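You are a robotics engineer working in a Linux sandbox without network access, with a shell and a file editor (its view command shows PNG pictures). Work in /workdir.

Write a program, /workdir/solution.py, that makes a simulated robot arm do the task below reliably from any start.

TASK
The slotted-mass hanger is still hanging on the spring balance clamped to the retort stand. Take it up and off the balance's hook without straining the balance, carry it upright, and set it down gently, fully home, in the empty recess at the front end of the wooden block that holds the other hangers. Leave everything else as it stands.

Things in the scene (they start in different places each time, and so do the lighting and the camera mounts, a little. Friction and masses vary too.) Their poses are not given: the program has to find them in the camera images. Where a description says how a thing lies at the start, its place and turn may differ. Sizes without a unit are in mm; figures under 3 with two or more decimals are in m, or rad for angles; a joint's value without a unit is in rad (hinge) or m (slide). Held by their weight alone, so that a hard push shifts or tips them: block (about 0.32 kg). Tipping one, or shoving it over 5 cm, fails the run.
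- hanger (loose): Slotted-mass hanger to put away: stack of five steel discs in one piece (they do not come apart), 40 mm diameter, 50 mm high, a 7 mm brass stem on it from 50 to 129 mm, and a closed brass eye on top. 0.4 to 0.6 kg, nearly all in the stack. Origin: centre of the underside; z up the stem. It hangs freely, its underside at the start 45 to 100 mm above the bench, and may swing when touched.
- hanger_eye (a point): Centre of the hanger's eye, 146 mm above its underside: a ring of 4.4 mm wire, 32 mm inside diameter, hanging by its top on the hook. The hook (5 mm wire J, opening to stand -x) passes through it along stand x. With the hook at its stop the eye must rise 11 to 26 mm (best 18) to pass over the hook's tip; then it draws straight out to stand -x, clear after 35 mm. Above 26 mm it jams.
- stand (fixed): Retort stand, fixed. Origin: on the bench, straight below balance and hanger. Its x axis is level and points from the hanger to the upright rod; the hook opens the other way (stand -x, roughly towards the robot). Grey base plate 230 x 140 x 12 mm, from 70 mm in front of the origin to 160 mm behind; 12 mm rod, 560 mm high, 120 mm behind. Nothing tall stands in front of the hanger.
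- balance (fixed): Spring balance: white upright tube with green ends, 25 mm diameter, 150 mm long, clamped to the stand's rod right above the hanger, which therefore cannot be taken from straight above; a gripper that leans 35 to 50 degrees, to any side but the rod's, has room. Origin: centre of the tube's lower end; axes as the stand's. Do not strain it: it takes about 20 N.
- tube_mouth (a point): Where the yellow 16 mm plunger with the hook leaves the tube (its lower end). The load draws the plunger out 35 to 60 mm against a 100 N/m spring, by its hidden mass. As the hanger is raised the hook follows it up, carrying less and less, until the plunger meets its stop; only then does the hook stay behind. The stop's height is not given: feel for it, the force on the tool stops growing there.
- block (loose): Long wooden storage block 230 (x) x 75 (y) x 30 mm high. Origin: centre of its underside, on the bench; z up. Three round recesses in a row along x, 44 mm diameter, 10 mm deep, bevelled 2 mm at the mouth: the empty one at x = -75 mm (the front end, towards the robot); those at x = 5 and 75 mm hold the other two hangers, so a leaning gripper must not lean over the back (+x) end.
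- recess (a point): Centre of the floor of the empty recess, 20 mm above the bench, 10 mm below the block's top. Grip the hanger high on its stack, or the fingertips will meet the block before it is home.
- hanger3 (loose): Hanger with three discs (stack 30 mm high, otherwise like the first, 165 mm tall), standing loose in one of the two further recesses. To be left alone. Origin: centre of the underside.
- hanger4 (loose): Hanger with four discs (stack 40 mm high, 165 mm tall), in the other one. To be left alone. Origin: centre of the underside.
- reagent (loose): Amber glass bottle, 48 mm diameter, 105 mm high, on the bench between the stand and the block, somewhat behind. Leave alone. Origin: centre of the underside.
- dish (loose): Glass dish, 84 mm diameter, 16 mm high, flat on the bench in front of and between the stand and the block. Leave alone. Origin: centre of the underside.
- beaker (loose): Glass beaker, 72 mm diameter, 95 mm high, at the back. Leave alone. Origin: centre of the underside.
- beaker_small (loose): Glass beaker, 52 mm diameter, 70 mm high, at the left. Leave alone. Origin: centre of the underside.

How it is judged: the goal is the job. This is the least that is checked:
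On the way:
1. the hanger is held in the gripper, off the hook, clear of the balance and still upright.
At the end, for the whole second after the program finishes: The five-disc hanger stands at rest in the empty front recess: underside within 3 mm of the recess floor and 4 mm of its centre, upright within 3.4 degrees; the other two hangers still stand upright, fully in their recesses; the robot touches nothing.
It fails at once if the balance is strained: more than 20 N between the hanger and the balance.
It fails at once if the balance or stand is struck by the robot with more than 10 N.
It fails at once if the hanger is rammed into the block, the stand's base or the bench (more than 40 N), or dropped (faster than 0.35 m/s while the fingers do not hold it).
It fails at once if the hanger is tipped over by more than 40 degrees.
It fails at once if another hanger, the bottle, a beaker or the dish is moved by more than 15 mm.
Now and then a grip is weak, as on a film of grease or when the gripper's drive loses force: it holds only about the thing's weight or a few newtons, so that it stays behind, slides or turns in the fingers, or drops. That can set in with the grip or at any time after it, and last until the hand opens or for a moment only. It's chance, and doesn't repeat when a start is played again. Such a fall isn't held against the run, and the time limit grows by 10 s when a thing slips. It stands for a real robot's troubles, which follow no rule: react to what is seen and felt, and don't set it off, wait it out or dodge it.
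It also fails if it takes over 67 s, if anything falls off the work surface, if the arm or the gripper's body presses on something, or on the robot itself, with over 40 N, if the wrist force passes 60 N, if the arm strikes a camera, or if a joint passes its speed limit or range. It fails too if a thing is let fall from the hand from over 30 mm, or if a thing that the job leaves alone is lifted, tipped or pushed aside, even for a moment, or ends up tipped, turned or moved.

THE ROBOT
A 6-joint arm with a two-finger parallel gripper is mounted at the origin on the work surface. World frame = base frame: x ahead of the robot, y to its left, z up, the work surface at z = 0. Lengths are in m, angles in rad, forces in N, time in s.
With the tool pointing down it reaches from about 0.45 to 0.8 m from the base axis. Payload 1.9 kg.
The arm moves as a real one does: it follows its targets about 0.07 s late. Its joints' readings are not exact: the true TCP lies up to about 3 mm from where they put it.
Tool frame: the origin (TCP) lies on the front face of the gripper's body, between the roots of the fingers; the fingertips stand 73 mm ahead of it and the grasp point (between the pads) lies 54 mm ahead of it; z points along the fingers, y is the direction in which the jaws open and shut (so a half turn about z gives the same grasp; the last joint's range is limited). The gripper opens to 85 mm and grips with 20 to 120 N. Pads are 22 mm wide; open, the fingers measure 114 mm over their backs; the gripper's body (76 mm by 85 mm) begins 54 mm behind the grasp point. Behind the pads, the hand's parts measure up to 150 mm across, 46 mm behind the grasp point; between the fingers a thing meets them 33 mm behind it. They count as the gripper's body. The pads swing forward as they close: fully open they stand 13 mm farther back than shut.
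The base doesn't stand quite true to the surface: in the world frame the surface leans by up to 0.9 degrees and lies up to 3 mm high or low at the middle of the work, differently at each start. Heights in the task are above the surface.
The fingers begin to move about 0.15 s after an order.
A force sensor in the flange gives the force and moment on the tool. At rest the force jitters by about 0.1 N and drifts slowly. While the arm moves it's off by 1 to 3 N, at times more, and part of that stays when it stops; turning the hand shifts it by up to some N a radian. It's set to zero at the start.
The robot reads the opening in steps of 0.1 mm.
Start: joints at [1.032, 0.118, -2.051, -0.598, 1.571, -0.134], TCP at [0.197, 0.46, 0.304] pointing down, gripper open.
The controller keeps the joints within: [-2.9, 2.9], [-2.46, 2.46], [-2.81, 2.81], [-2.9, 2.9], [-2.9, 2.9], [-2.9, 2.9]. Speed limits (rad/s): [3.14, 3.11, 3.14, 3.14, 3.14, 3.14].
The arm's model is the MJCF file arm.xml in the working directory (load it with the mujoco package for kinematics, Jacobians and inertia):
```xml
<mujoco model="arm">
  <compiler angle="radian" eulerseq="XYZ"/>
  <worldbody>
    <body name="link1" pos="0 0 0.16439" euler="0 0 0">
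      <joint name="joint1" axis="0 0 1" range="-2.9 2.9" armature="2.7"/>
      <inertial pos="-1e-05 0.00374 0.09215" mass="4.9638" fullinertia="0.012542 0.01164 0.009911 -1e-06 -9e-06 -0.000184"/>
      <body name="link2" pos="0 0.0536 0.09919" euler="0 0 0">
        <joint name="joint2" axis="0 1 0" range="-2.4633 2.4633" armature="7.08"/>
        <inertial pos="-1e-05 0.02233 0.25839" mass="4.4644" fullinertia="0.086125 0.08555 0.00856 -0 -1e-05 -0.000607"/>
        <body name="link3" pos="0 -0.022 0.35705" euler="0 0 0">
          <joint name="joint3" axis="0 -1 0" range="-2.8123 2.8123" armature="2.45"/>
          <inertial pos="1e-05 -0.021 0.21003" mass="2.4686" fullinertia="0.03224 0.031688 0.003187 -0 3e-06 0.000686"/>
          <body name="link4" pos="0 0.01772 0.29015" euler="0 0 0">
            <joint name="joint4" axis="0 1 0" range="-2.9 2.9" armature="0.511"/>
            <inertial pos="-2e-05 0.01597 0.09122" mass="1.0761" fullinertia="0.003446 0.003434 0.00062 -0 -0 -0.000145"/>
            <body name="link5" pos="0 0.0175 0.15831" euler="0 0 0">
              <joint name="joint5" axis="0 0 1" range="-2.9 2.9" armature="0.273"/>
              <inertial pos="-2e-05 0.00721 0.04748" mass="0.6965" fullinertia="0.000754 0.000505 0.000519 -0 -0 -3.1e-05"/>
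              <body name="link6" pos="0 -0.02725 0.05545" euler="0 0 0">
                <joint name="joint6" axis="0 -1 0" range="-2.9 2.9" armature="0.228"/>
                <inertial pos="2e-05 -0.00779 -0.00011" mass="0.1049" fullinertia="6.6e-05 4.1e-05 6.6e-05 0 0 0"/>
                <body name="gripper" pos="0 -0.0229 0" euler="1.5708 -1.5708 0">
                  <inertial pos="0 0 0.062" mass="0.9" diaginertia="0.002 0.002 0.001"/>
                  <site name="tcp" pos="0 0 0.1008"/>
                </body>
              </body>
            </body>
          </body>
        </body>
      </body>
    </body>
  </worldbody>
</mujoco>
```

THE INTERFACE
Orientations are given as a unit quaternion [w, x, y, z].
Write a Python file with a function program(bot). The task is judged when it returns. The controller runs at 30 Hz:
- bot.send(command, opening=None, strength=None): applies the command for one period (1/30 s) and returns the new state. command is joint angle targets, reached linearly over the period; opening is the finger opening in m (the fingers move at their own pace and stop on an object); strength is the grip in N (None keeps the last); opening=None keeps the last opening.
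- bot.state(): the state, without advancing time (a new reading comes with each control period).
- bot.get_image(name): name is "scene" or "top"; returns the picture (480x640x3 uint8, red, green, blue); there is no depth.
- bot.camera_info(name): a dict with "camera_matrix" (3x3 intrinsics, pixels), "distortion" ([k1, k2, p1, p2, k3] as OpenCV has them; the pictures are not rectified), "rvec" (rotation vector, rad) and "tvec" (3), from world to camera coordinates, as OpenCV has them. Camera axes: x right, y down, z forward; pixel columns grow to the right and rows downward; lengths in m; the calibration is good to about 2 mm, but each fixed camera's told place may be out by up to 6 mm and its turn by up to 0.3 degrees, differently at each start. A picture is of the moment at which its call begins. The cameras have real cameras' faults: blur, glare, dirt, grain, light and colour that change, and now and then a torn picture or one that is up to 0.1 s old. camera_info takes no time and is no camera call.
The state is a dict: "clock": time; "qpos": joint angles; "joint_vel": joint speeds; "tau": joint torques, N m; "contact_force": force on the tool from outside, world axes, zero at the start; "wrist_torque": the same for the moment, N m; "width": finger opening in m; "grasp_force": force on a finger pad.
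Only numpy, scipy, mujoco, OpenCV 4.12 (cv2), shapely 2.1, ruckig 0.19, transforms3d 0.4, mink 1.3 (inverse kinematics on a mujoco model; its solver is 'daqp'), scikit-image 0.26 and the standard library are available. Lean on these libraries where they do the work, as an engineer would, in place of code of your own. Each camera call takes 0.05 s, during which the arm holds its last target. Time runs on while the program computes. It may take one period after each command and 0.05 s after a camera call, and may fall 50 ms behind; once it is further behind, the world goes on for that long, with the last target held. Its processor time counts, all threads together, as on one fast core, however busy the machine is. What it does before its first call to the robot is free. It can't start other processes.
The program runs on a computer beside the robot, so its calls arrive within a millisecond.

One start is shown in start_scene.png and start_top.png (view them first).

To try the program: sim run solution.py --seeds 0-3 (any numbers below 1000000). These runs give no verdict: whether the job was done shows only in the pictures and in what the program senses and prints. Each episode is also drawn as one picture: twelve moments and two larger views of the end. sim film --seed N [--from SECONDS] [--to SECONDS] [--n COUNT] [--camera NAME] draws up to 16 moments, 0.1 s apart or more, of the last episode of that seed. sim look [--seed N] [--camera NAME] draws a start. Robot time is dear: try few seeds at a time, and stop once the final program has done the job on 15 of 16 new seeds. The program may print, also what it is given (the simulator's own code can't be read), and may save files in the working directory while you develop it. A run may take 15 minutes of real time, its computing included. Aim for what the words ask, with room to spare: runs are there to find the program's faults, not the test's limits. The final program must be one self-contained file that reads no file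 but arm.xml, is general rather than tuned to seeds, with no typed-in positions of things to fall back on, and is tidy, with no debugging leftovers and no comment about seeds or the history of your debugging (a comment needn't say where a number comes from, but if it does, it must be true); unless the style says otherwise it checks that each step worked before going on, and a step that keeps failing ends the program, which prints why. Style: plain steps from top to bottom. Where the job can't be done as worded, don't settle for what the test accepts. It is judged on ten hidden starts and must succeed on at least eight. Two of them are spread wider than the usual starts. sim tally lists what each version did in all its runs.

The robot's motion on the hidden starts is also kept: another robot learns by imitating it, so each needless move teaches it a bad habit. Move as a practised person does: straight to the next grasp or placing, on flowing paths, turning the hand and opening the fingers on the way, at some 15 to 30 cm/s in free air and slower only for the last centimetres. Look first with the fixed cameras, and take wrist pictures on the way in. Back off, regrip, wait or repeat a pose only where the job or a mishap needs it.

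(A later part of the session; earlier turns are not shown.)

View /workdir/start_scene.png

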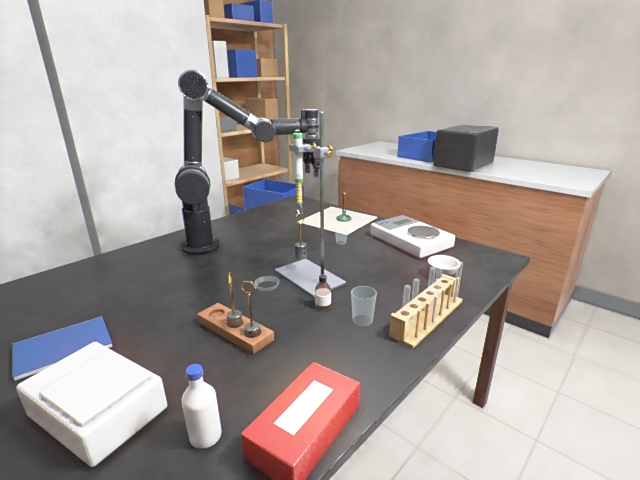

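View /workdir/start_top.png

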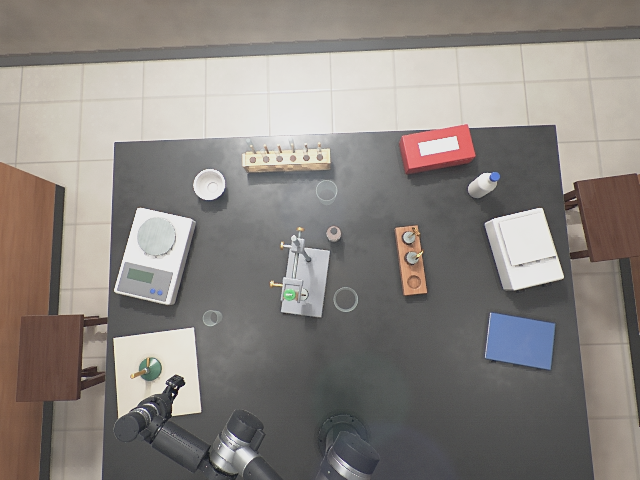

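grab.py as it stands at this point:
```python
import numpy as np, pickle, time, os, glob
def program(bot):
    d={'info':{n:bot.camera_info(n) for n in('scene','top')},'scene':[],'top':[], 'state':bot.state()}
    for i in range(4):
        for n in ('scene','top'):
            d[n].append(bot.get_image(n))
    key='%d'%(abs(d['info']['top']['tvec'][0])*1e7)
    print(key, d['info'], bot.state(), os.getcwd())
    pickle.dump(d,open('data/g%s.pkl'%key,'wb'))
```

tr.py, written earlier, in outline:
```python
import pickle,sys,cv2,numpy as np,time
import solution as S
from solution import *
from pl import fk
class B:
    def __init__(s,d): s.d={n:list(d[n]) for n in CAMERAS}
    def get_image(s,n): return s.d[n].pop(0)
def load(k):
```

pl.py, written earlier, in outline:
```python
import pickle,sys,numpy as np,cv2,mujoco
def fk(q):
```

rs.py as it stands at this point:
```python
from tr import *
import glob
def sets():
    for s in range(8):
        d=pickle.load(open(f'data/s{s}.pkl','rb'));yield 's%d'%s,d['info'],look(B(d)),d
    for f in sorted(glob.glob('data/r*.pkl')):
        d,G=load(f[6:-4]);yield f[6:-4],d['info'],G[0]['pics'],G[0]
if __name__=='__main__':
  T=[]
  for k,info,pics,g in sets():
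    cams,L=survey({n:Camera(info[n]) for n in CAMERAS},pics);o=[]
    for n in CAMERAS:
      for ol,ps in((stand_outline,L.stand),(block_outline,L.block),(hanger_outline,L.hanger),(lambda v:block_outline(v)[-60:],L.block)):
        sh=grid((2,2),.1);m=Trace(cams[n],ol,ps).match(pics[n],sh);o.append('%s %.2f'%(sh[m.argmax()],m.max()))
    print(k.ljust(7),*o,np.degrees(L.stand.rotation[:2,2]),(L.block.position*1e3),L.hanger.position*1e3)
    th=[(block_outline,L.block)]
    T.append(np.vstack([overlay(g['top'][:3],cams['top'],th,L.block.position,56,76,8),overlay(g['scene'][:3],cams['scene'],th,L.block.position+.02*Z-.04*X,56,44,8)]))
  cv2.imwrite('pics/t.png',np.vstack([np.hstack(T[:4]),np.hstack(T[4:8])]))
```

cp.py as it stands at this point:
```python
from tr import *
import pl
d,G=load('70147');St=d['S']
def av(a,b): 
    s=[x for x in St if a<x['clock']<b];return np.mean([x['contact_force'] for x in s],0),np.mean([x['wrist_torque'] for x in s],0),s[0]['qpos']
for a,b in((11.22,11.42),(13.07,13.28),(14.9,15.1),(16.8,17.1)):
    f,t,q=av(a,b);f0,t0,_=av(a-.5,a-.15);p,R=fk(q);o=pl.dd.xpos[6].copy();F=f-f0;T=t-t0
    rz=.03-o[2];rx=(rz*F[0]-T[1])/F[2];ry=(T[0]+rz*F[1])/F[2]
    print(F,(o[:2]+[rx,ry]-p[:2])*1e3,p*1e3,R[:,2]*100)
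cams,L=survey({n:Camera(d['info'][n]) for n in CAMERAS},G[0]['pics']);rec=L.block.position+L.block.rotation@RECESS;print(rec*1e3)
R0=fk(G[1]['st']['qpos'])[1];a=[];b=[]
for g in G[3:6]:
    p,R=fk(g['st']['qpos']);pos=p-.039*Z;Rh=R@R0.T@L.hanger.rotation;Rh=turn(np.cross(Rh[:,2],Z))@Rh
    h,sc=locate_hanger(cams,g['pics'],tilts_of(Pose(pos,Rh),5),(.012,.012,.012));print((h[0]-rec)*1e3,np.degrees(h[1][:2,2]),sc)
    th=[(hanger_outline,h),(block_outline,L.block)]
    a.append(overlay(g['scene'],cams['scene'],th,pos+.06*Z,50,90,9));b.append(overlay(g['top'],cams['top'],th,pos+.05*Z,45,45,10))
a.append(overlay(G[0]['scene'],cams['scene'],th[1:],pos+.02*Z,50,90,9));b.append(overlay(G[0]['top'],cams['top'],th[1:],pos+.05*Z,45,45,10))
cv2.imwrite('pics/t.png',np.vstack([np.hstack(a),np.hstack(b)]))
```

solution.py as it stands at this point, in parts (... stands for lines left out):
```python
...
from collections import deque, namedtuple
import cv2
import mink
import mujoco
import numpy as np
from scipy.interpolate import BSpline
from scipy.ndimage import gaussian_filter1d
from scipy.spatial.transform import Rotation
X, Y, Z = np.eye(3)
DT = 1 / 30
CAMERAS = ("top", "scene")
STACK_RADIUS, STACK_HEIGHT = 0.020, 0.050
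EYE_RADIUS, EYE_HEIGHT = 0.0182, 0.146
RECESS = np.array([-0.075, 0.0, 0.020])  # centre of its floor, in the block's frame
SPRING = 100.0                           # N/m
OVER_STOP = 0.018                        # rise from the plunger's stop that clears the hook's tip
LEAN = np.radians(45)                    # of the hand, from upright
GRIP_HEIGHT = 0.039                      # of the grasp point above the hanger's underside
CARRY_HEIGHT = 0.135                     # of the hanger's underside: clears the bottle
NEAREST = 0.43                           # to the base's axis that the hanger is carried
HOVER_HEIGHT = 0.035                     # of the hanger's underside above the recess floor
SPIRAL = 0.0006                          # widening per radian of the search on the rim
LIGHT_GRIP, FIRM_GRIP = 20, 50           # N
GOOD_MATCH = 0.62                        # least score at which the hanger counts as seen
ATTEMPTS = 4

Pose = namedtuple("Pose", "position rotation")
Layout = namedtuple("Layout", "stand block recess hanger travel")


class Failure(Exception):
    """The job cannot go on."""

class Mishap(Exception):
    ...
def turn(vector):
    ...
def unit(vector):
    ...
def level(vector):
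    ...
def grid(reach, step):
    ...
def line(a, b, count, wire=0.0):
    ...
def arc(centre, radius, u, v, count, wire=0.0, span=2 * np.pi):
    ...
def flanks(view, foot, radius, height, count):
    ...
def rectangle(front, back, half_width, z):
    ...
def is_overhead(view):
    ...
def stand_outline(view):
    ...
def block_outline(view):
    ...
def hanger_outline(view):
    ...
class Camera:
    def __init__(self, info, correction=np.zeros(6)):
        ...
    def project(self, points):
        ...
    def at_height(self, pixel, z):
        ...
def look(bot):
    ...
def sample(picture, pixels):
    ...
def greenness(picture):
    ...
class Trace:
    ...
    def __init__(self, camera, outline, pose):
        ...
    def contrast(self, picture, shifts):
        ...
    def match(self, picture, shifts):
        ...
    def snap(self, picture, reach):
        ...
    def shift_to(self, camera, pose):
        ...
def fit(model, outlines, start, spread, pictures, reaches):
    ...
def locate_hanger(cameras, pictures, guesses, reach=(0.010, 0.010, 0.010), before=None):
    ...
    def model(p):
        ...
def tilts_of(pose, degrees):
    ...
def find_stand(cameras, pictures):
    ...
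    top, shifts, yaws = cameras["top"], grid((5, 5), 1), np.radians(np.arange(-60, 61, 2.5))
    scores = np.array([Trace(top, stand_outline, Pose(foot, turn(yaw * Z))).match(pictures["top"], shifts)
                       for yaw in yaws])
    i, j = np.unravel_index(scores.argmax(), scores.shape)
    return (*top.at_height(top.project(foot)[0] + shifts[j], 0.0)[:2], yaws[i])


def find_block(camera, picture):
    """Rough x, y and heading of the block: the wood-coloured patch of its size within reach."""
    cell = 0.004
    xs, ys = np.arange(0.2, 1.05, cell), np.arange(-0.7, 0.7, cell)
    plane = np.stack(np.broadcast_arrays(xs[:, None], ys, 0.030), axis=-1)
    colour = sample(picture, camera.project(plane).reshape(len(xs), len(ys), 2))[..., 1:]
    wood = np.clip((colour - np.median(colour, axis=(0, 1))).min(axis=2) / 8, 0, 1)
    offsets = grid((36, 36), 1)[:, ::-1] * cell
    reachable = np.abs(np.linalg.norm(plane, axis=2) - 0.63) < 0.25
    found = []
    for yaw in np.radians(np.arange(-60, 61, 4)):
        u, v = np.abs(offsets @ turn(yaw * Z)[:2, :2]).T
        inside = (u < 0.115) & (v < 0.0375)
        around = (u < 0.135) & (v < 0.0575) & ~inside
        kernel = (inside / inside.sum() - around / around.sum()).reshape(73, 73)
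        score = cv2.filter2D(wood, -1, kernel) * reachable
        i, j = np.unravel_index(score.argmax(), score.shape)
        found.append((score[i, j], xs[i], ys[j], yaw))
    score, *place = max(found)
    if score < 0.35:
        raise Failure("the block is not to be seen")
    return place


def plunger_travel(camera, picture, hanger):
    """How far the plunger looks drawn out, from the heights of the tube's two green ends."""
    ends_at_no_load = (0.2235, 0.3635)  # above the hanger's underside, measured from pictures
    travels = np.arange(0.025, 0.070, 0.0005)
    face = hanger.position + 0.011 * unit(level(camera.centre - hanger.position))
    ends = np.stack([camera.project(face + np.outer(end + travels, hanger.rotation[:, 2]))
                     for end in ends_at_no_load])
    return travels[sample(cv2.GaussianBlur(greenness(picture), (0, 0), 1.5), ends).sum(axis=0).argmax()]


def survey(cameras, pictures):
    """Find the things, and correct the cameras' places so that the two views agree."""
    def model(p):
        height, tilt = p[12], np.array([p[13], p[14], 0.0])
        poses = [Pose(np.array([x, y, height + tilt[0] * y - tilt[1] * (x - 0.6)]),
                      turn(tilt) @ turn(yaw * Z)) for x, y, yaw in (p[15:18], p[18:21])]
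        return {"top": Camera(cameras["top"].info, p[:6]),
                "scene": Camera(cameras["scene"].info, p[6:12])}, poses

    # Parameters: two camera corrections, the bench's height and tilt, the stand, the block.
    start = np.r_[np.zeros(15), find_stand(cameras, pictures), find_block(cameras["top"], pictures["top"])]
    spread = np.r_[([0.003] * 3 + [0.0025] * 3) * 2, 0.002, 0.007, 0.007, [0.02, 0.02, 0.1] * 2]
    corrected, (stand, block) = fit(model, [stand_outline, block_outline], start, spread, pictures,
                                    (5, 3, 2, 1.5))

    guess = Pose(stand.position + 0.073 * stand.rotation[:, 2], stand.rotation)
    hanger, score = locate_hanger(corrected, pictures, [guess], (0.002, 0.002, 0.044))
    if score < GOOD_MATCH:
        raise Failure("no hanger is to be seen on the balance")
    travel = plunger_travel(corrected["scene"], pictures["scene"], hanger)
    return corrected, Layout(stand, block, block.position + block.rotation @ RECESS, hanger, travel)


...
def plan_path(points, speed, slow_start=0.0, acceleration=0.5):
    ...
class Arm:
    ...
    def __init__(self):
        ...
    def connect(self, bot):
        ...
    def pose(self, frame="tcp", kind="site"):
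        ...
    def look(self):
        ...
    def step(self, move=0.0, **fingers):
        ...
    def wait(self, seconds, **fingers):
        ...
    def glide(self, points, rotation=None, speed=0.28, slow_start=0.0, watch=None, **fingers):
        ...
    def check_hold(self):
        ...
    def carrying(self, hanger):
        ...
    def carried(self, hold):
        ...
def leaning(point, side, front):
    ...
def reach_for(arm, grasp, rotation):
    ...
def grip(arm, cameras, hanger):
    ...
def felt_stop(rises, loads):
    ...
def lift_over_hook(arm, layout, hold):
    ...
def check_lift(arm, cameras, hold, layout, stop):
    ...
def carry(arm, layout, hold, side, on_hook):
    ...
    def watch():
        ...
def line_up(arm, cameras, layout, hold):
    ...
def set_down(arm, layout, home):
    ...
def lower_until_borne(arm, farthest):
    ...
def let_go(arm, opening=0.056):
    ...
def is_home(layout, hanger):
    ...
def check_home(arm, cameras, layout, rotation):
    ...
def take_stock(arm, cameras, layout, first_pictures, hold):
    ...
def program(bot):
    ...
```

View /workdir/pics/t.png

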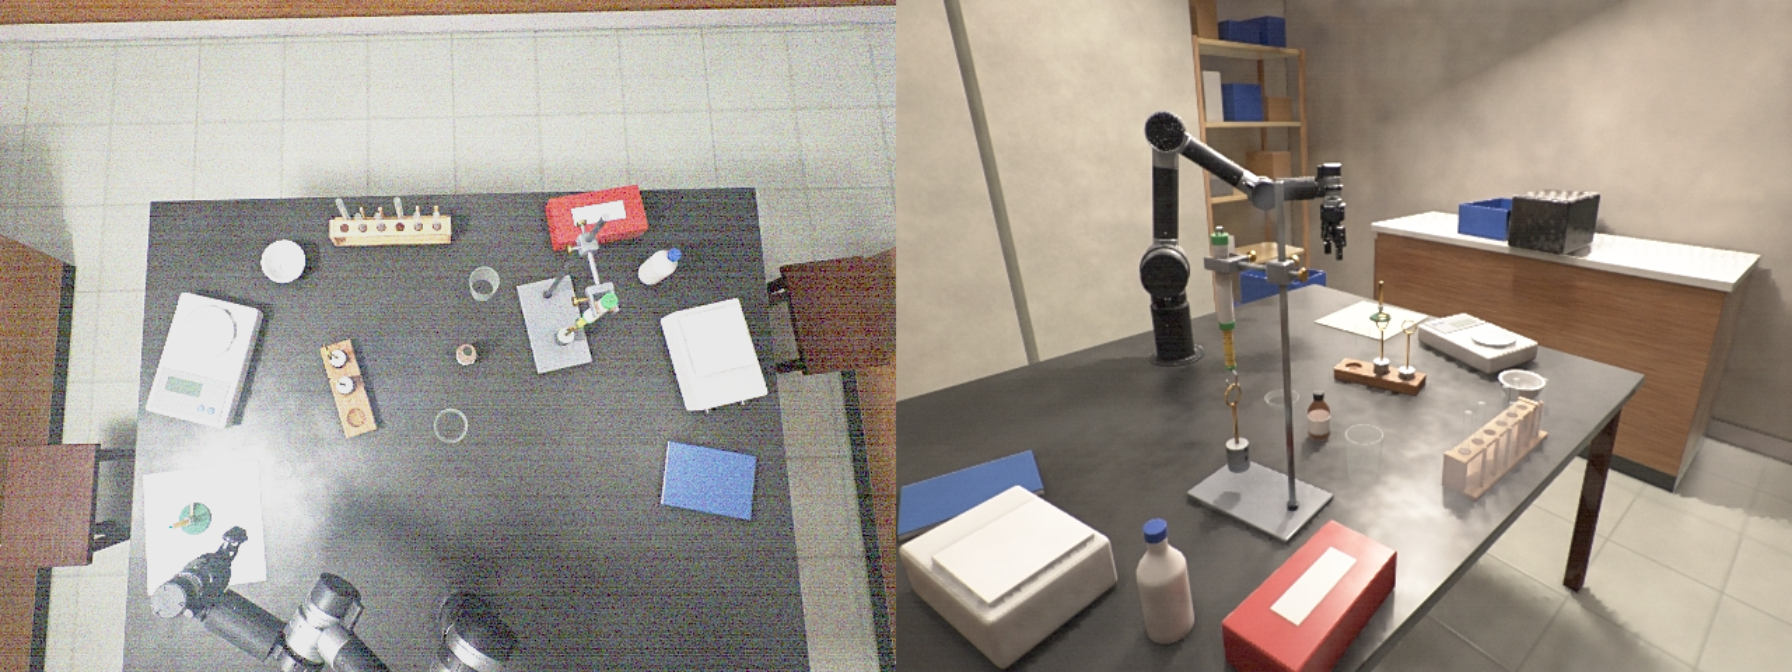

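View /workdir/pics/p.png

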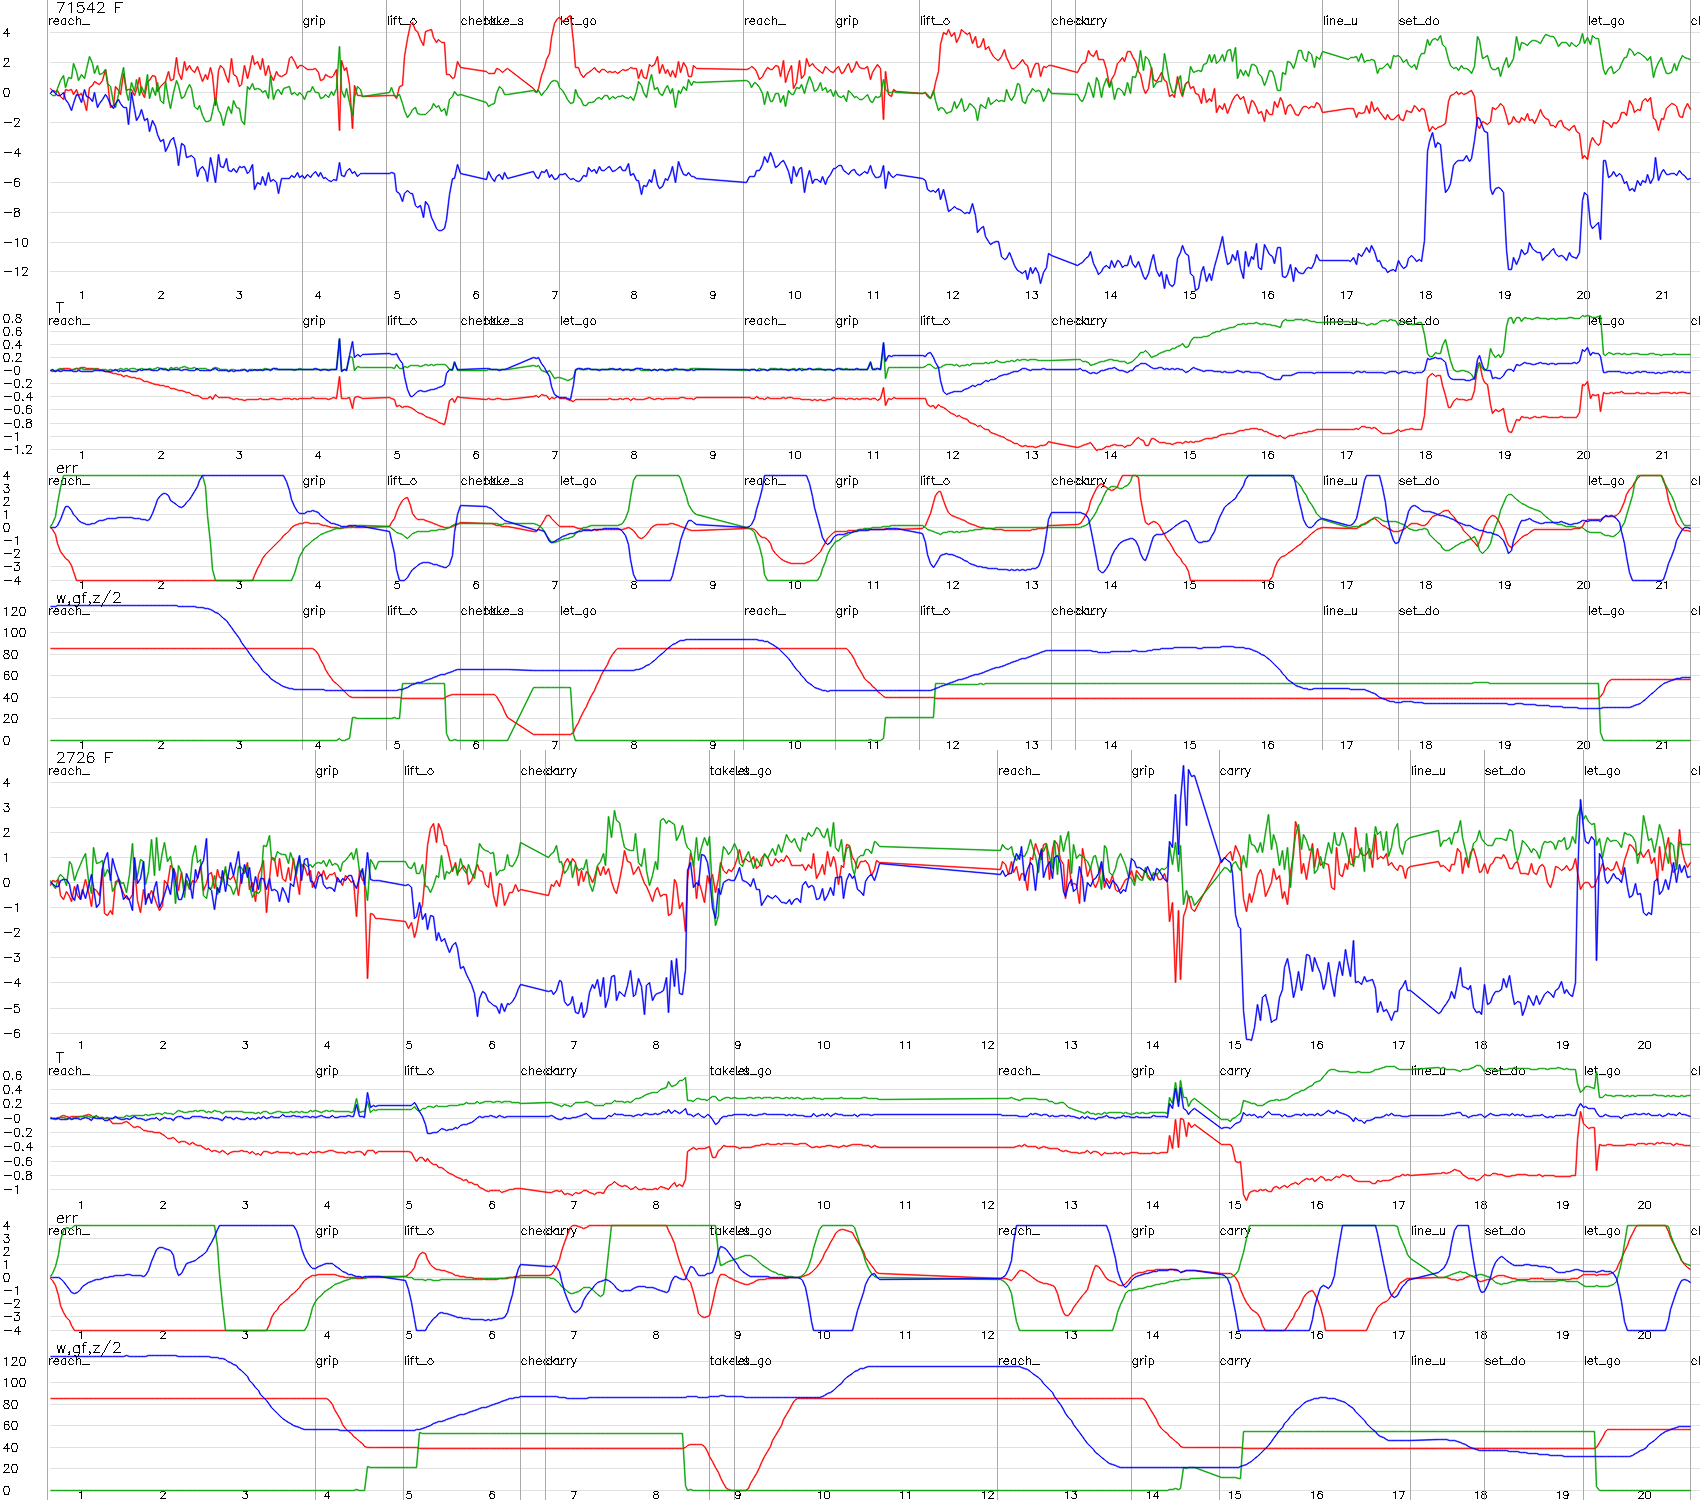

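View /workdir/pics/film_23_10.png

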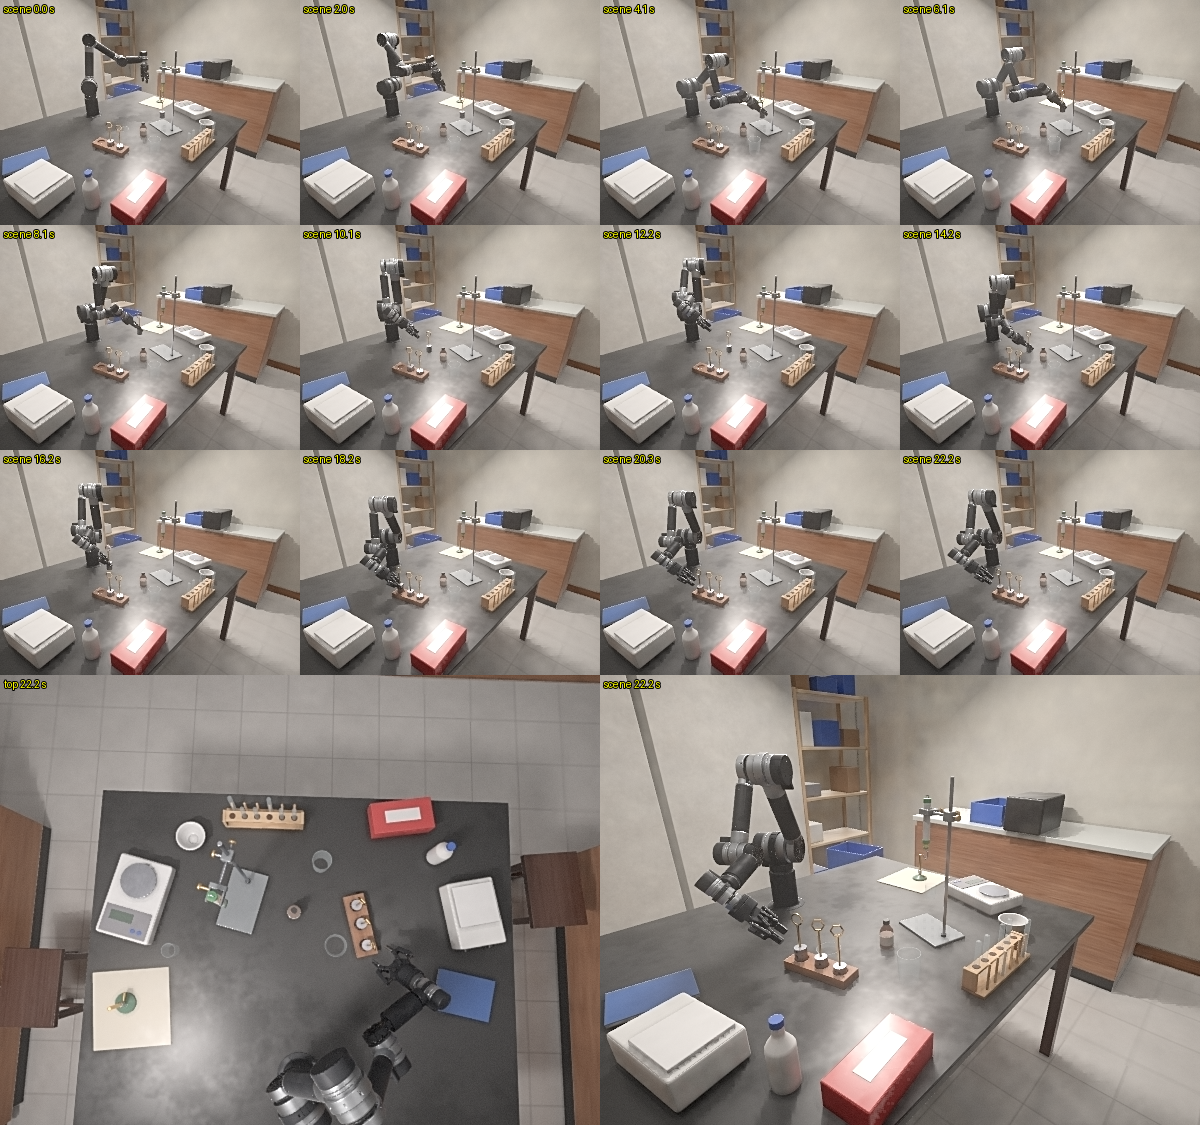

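```bash
cd /workdir; sed -i 's/range(4)/range(3)/; s/print(key.*/print(key)/' grab.py; sim run grab.py --seeds 11-40 | grep -v -e peaks -e printed | paste - - | awk '{print $2,$NF}' | tr '\n' ' '
cat > cp.py <<'E'
from tr import *
import pl
d,G=load('71542');St=d['S'];M=dict(d['M'])
cams,L=survey({n:Camera(d['info'][n]) for n in CAMERAS},G[0]['pics'])
s0=[x for x in St if x['clock']>M['set_do']];p0=fk(d['C'][len(St)-len(s0)])[0];f0=np.mean([x['contact_force'] for x in s0[:8]],0)
for x in s0[:66:2]: print(round(x['clock'],2),(fk(x['qpos'])[0]-p0)*1e3,x['contact_force']-f0)
for g in (G[0],G[-1]):
  for n in CAMERAS:
    sh=grid((2,2),.1);m=Trace(cams[n],lambda v:block_outline(v)[:60],L.block).match(g['pics'][n],sh);print(n,sh[m.argmax()])
g=G[-2];p,R=fk(g['st']['qpos']);R0=fk(G[1]['st']['qpos'])[1]
h,sc=locate_hanger(cams,g['pics'],[Pose(p-.039*Z,R@R0.T@L.hanger.rotation)]);print((h[0]-p)*1e3)
cv2.imwrite('pics/t.png',np.hstack([overlay(g['top'],cams['top'],t,h[0]+.05*Z,36,36,20) for t in([],[(hanger_outline,h)])]))
E
python cp.py
```

View /workdir/pics/t.png

```text
11: 475982 12: 181550 13: 399108 14: 81254 15: 362153 16: 544298 17: 393226 18: 313015 19: 190037 20: 40276 21: 248523 22: 490861 23: 123858 24: 377146 25: 417856 26: 244008 27: 226012 28: 406756 29: 622681 30: 413717 31: 20931 32: 472778 33: 280529 34: 86921 35: 450155 36: 73145 37: 566394 38: 356048 39: 200950 40: 484182 run run 17.77 [-0.2  0.3 -0.7] [-0.5  0.4 -0.2]
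17.84 [-0.   0.1 -0.3] [ 0.1  0.2 -0.3]
17.91 [ 0.3 -0.2 -0.3] [-0.  -0.3  0.4]
17.98 [ 0.3 -0.2 -1.1] [ 0.4 -0.4  0. ]
18.04 [ 0.1 -0.2 -2.3] [ 0.3  0.6 -0. ]
18.11 [ 0.3 -0.2 -3. ] [-0.7  1.5  7.4]
18.18 [ 0.6 -0.5 -3. ] [-0.9  1.6  8.7]
18.24 [ 0.6 -0.5 -3. ] [-1.   1.5  8. ]
18.31 [ 0.7 -0.6 -2.9] [-0.9  1.2  6.4]
18.38 [ 0.6 -0.6 -2.9] [0.7 0.2 4.9]
18.44 [ 0.5 -0.4 -3. ] [ 1.2 -0.4  6.4]
18.51 [ 0.5 -0.4 -3. ] [ 1.2 -0.5  6.7]
18.57 [ 0.5 -0.4 -3. ] [ 1.2 -0.4  6.8]
18.64 [ 0.5 -0.4 -3. ] [ 1.4 -0.5  6.7]
18.71 [ 0.5 -0.4 -3. ] [ 1.1 -0.3  8.1]
18.77 [ 0.7 -0.6 -3. ] [-1.1  1.5  9.6]
18.84 [ 0.8 -0.5 -3. ] [-0.7  0.4  8.7]
18.91 [ 0.7 -0.6 -2.9] [-0.6 -0.3  4.9]
18.98 [ 0.5 -0.3 -2.9] [ 0.2 -0.5  4.9]
19.04 [ 0.2 -0.1 -2.9] [ 0.6 -0.9  4.9]
19.11 [-0.3  0.3 -3.6] [-0.3  0.4  0.8]
19.18 [-0.9  0.4 -4.6] [-0.6  0.  -0.5]
19.24 [-0.5  0.1 -4.2] [-0.6  1.8 -0.2]
19.31 [-0.1 -0.3 -4.1] [-0.4  1.4  0.8]
19.38 [ 0.1 -0.5 -4.8] [-0.1  1.2  0.6]
19.44 [ 0.4 -0.7 -5.5] [-0.5  1.5  0.9]
19.51 [ 0.5 -0.8 -6.4] [-0.4  1.4  0.6]
19.57 [ 0.5 -1.1 -7.2] [-0.2  1.6  0.1]
19.64 [ 0.4 -1.5 -8. ] [-0.5  1.8  0.5]
19.71 [ 0.4 -1.8 -8.7] [-0.9  1.8  0.9]
19.77 [ 0.5 -1.9 -9.4] [-0.6  1.1  0.4]
19.84 [  0.5  -2.  -10.1] [-0.9  1.4  0.4]
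19.91 [  0.5  -2.1 -10.8] [-1.2  1.1  0.6]
top [0.2 0.1]
scene [ 0.1 -0.2]
top [ 0.5 -0.1]
scene [0.3 0.2]
[  4.   -0.4 -35.8]
```

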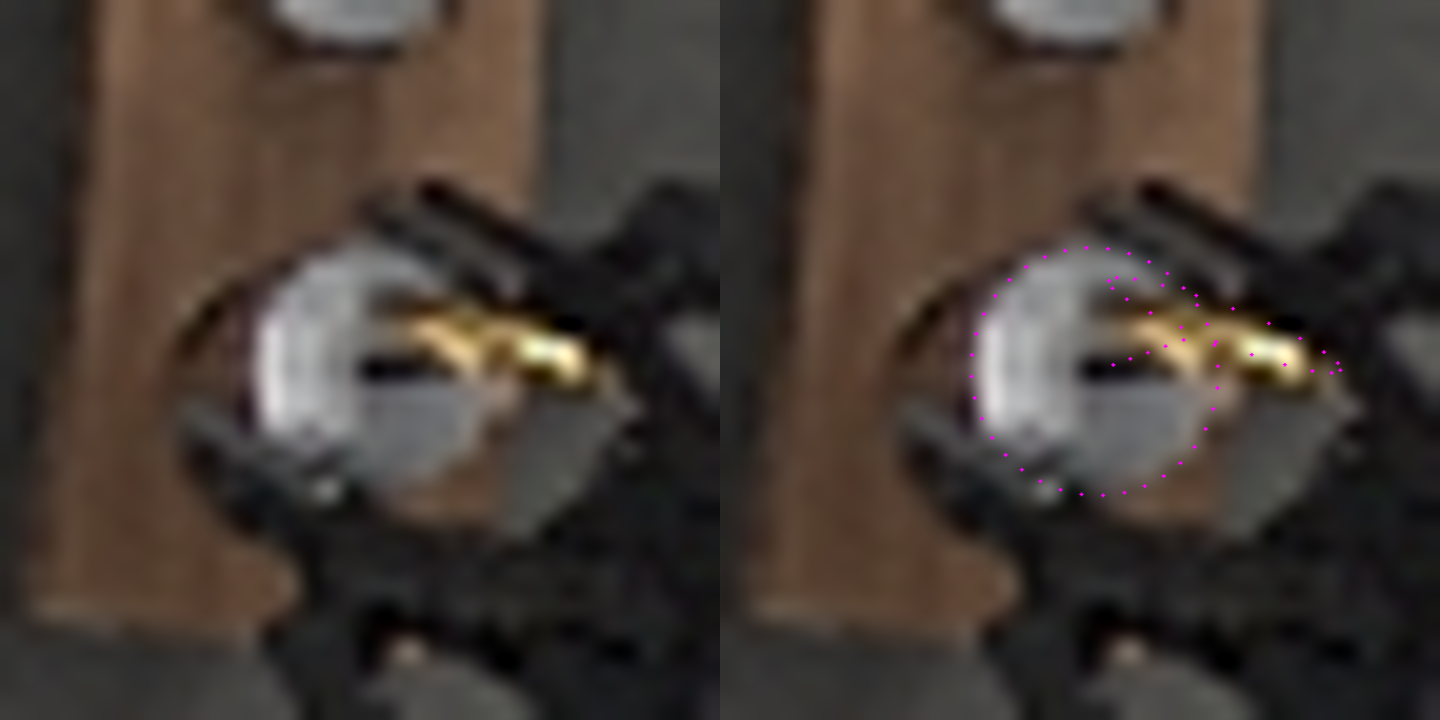

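```bash
cd /workdir; python - <<'E'
s=open('solution.py').read()
a=s.index("def find_block(");b=s.index("def plunger_travel")
s=s[:a]+'''def find_block(cameras, pictures):
    """Rough x, y and heading of the block: a wood-coloured patch of its size in both views."""
    cell = 0.005
    xs, ys = np.arange(0.2, 1.05, cell), np.arange(-0.7, 0.7, cell)
    plane = np.stack(np.broadcast_arrays(xs[:, None], ys, 0.030), axis=-1)
    wood = 0
    for name, share in (("top", 0.7), ("scene", 0.3)):
        plan = sample(pictures[name], cameras[name].project(plane).reshape(len(xs), len(ys), 2))
        warmth = cv2.GaussianBlur(plan[..., 1] + plan[..., 2], (0, 0), 1)
        wood = wood + share * np.clip((warmth - np.median(warmth)) / 25, 0, 1)

    offsets = grid((29, 29), 1)[:, ::-1] * cell
    reachable = np.abs(np.linalg.norm(plane, axis=2) - 0.63) < 0.25
    found = []
    for yaw in np.radians(np.arange(-60, 61, 4)):
        u, v = np.abs(offsets @ turn(yaw * Z)[:2, :2]).T
        inside = (u < 0.115) & (v < 0.0375)
        around = (u < 0.135) & (v < 0.0575) & ~inside
        kernel = (inside / inside.sum() - around / around.sum()).reshape(59, 59)
        score = cv2.filter2D(wood, -1, kernel) * reachable
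        i, j = np.unravel_index(score.argmax(), score.shape)
        found.append((score[i, j], xs[i], ys[j], yaw))
    score, *place = max(found)
    DBG.append(score)
    if score < 0.25:
        raise Failure("the block is not to be seen")
    return place


'''+s[b:]
s=s.replace('find_block(cameras["top"], pictures["top"])','find_block(cameras, pictures)').replace("ATTEMPTS = 4\n","ATTEMPTS = 4\nDBG=[]\n")
open('solution.py','w').write(s)
E
cat > rs.py <<'E'
from tr import *
import glob
def sets():
    for f in sorted(glob.glob('data/[sg]*.pkl')):
        d=pickle.load(open(f,'rb'));yield f[5:-4],d['info'],look(B(d)),d
    for f in ('440216','2726','71542'):
        d,G=load(f);yield f,d['info'],G[0]['pics'],G[0]
if __name__=='__main__':
  T=[]
  for k,info,pics,g in sets():
    t=time.process_time()
    try: cams,L=survey({n:Camera(info[n]) for n in CAMERAS},pics);o=[]
    except Failure as e: print(k,e);continue
    t=time.process_time()-t
    for n in CAMERAS:
      for ol,ps in((stand_outline,L.stand),(block_outline,L.block),(hanger_outline,L.hanger)):
        sh=grid((2,2),.1);m=Trace(cams[n],ol,ps).match(pics[n],sh);o.append('%.1f/%.2f'%(np.linalg.norm(sh[m.argmax()]),m.max()))
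    yaw=lambda p:round(np.degrees(np.arctan2(p[1][1,0],p[1][0,0])))
    print(k.ljust(7),'%.2f'%t,*o,'%.2f'%S.DBG[-1] if hasattr(S,'DBG') else '',np.degrees(L.stand.rotation[:2,2]),(L.recess*1e3).astype(int),yaw(L.block),(L.hanger.position*1e3).astype(int),yaw(L.stand),yaw(L.hanger)-yaw(L.stand),round(L.travel*1e3))
    th=[(hanger_outline,L.hanger)]
    T.append(overlay(g['scene'][:3],cams['scene'],th,L.hanger.position+.14*Z,34,140,4))
  T+=[T[0]*0]*(-len(T)%14)
  cv2.imwrite('pics/t.png',np.vstack([np.hstack(T[i:i+14]) for i in range(0,len(T),14)]))
E
OMP_NUM_THREADS=1 python rs.py
```

View /workdir/pics/t.png

```text
g123858 0.23 0.1/0.72 0.1/0.73 0.0/0.59 0.2/0.62 0.1/0.66 0.1/0.54 0.53 [-0.1  0.5] [ 507 -213   22] -12 [567 163  56] -16 4 57
g181550 0.22 0.2/0.80 0.0/0.72 0.2/0.62 0.3/0.71 2.2/0.48 0.4/0.54 0.42 [ 0.1 -0.1] [389 401  19] -15 [ 650 -255   77] -13 1 42
g190037 0.23 0.3/0.68 0.1/0.69 0.4/0.60 0.1/0.71 0.1/0.65 0.2/0.51 0.49 [-0.1 -0.5] [411 334  21] 2 [ 497 -321   66] -17 -1 47
g200950 the balance is not to be seen
g20931  0.23 0.1/0.79 0.1/0.69 0.4/0.47 0.1/0.68 0.0/0.63 0.1/0.54 0.51 [-0.6 -0.4] [521 273  21] -13 [ 564 -258   86] -1 1 46
g226012 0.24 0.1/0.80 0.0/0.74 0.3/0.51 0.3/0.74 0.3/0.70 0.1/0.66 0.52 [-0.4 -0.5] [418 262  21] -12 [ 561 -318   61] -7 0 44
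g244008 0.23 0.1/0.79 0.1/0.73 0.3/0.52 0.1/0.67 0.3/0.73 0.3/0.52 0.54 [0.3 0.2] [ 561 -133   19] -13 [624 154  73] 9 1 38
g248523 0.24 0.0/0.70 0.1/0.70 0.1/0.59 0.1/0.50 0.2/0.50 0.4/0.36 0.46 [0.6 0.3] [ 434 -285   24] -16 [638 138  69] -17 -2 59
g280529 0.23 0.0/0.79 0.1/0.72 0.7/0.47 0.4/0.62 0.2/0.68 0.3/0.59 0.59 [ 0.8 -0. ] [492 172  20] 2 [ 566 -340   65] -10 -1 42
g313015 0.25 0.2/0.82 0.1/0.75 1.2/0.41 0.4/0.61 0.2/0.57 0.4/0.53 0.54 [-0.5 -0.5] [458 200  18] 3 [ 535 -343   80] -17 -3 42
g356048 0.24 0.1/0.80 0.4/0.67 1.3/0.41 0.3/0.61 0.1/0.57 0.4/0.39 0.47 [-0.3  0.8] [ 494 -354   24] 0 [505 111  56] 5 -2 48
g362153 0.23 0.1/0.75 0.0/0.71 0.4/0.64 0.0/0.62 0.1/0.64 0.6/0.37 0.53 [ 0.1 -0.6] [ 503 -181   16] -6 [661 254  75] -18 0 55
g377146 0.24 0.0/0.75 0.1/0.69 0.2/0.47 0.1/0.65 0.1/0.73 0.4/0.48 0.53 [-0.2 -0.6] [392 308  21] -16 [ 565 -269   71] 0 5 42
g393226 0.24 0.3/0.77 0.1/0.68 1.8/0.51 0.1/0.72 0.2/0.69 0.1/0.62 0.49 [ 0.  -0.7] [ 474 -243   16] 4 [569 233  86] -5 -2 39
g399108 0.23 0.1/0.72 0.1/0.61 0.2/0.49 0.2/0.69 0.4/0.73 0.2/0.55 0.38 [ 0.3 -0.1] [485 312  21] -20 [ 638 -180   75] -10 3 52
g40276  0.24 0.2/0.81 0.0/0.70 0.1/0.61 0.1/0.60 0.0/0.63 0.3/0.54 0.52 [-0.3  0.4] [447 226  17] 20 [ 553 -395   62] 1 -2 56
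g406756 0.23 0.2/0.73 0.1/0.66 0.2/0.55 0.2/0.57 0.1/0.51 0.4/0.42 0.52 [-0.2  0.2] [ 529 -268   21] 18 [501 330  76] -18 1 51
g413717 0.23 0.0/0.75 0.0/0.72 0.1/0.59 0.5/0.66 0.2/0.68 0.1/0.52 0.57 [-0.3  0.6] [ 468 -149   19] -15 [499 339  65] 4 -8 52
g417856 0.23 0.0/0.75 0.0/0.72 0.3/0.53 0.2/0.56 0.1/0.52 0.4/0.39 0.55 [0.7 0.4] [ 396 -182   22] 12 [476 201  77] -5 2 53
g450155 0.23 0.2/0.79 0.0/0.73 0.7/0.54 0.1/0.72 0.1/0.72 0.4/0.65 0.59 [ 0.3 -0.3] [427 119  21] 16 [ 496 -287   67] 18 -1 40
g472778 0.22 0.1/0.68 0.1/0.54 0.3/0.47 0.0/0.61 0.2/0.66 0.2/0.46 0.37 [-0.1  0.1] [445 321  19] 7 [620 -84  67] -7 1 56
g475982 0.23 0.1/0.76 0.1/0.68 0.0/0.51 0.2/0.66 0.4/0.71 0.1/0.54 0.58 [0.  0.4] [ 460 -278   21] -15 [462 356  72] -19 3 44
g484182 0.23 0.3/0.73 0.1/0.71 0.1/0.59 2.3/0.34 0.3/0.60 2.2/0.30 0.54 [ 0.2 -0.4] [517 235  21] -7 [ 649 -283   65] -18 1 44
g490861 0.22 0.1/0.78 0.1/0.69 0.6/0.49 0.0/0.68 0.1/0.71 0.1/0.61 0.52 [0.5 0.1] [493 279  20] 14 [ 603 -255   51] 6 -2 56
g544298 0.23 0.0/0.78 0.1/0.72 0.1/0.63 0.2/0.28 0.2/0.51 2.2/0.19 0.51 [ 0.  -0.2] [471 249  20] 14 [ 591 -399   71] -6 -4 54
g566394 0.21 0.2/0.80 0.1/0.73 0.0/0.46 0.0/0.70 0.3/0.71 0.3/0.54 0.55 [0.3 0.6] [416 222  17] -17 [ 613 -172   74] 8 2 53
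g622681 0.23 0.3/0.68 0.0/0.69 0.1/0.65 0.1/0.59 0.1/0.63 0.3/0.41 0.55 [0.2 0.8] [ 464 -278   24] -5 [470 163  79] -9 -1 43
g73145  0.23 0.0/0.77 0.1/0.68 0.1/0.70 0.1/0.66 0.4/0.65 0.2/0.50 0.52 [0.5 0.4] [ 529 -258   22] 15 [541 285  72] -4 0 43
g81254  0.22 0.0/0.72 0.0/0.70 0.3/0.56 0.2/0.69 0.5/0.61 0.1/0.63 0.51 [-0.3 -0. ] [465 115  19] 9 [ 664 -186   66] 14 3 41
g86921  0.22 0.1/0.75 0.0/0.73 0.3/0.65 0.4/0.64 0.1/0.64 0.3/0.55 0.57 [0.2 0. ] [ 460 -224   20] 16 [429 344  65] 6 -4 57
s0      0.23 0.1/0.77 0.0/0.73 0.2/0.56 0.1/0.72 0.4/0.68 0.4/0.55 0.57 [ 0.2 -0.4] [ 500 -119   20] 9 [493 298  57] -20 3 51
s1      0.22 0.1/0.78 0.0/0.72 0.1/0.57 0.1/0.73 0.5/0.68 0.4/0.67 0.52 [ 0.8 -0.3] [496 242  20] -4 [ 637 -172   69] 18 2 49
s2      0.22 0.1/0.80 0.0/0.70 0.2/0.44 0.2/0.69 0.2/0.72 0.4/0.48 0.57 [-0.2 -0.6] [ 478 -271   17] -18 [497 125  55] -17 2 54
s3      0.23 0.2/0.78 0.0/0.73 0.1/0.48 0.1/0.65 0.4/0.69 0.2/0.55 0.54 [-0.6 -0.2] [388 277  17] -14 [ 660 -273   67] 3 1 52
s4      0.21 0.1/0.76 0.1/0.73 0.3/0.54 0.1/0.70 0.4/0.73 0.1/0.48 0.57 [0.6 0.2] [ 550 -158   22] -13 [671 130  77] -17 1 42
s5      0.22 0.1/0.74 0.2/0.68 0.8/0.52 0.2/0.68 0.6/0.73 0.4/0.47 0.45 [ 0.3 -0.8] [470 352  23] -18 [ 455 -147   65] -9 6 44
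s6      0.24 0.0/0.78 0.0/0.73 0.3/0.62 0.1/0.67 0.3/0.71 0.1/0.58 0.58 [0.5 0. ] [ 456 -174   22] -7 [520 288  92] -5 1 40
s7      0.24 0.2/0.75 0.0/0.72 0.2/0.55 0.1/0.62 0.2/0.62 0.1/0.50 0.53 [-0.2 -0.7] [482 285  23] 13 [ 602 -202   63] -11 3 47
440216  0.22 0.0/0.82 0.1/0.71 0.1/0.49 0.1/0.69 0.4/0.70 0.2/0.59 0.44 [0.5 0. ] [472 254  20] 16 [ 651 -249   52] 11 2 53
2726    0.24 0.2/0.81 0.1/0.73 0.2/0.53 0.1/0.69 0.4/0.68 0.4/0.66 0.56 [ 0.4 -0.2] [ 476 -227   20] 14 [591 243  72] -14 2 42
71542   0.22 0.1/0.72 0.1/0.70 0.5/0.51 0.3/0.68 0.2/0.69 0.1/0.54 0.51 [0.3 0.4] [ 571 -229   21] -5 [559 233  53] 12 0 57
```

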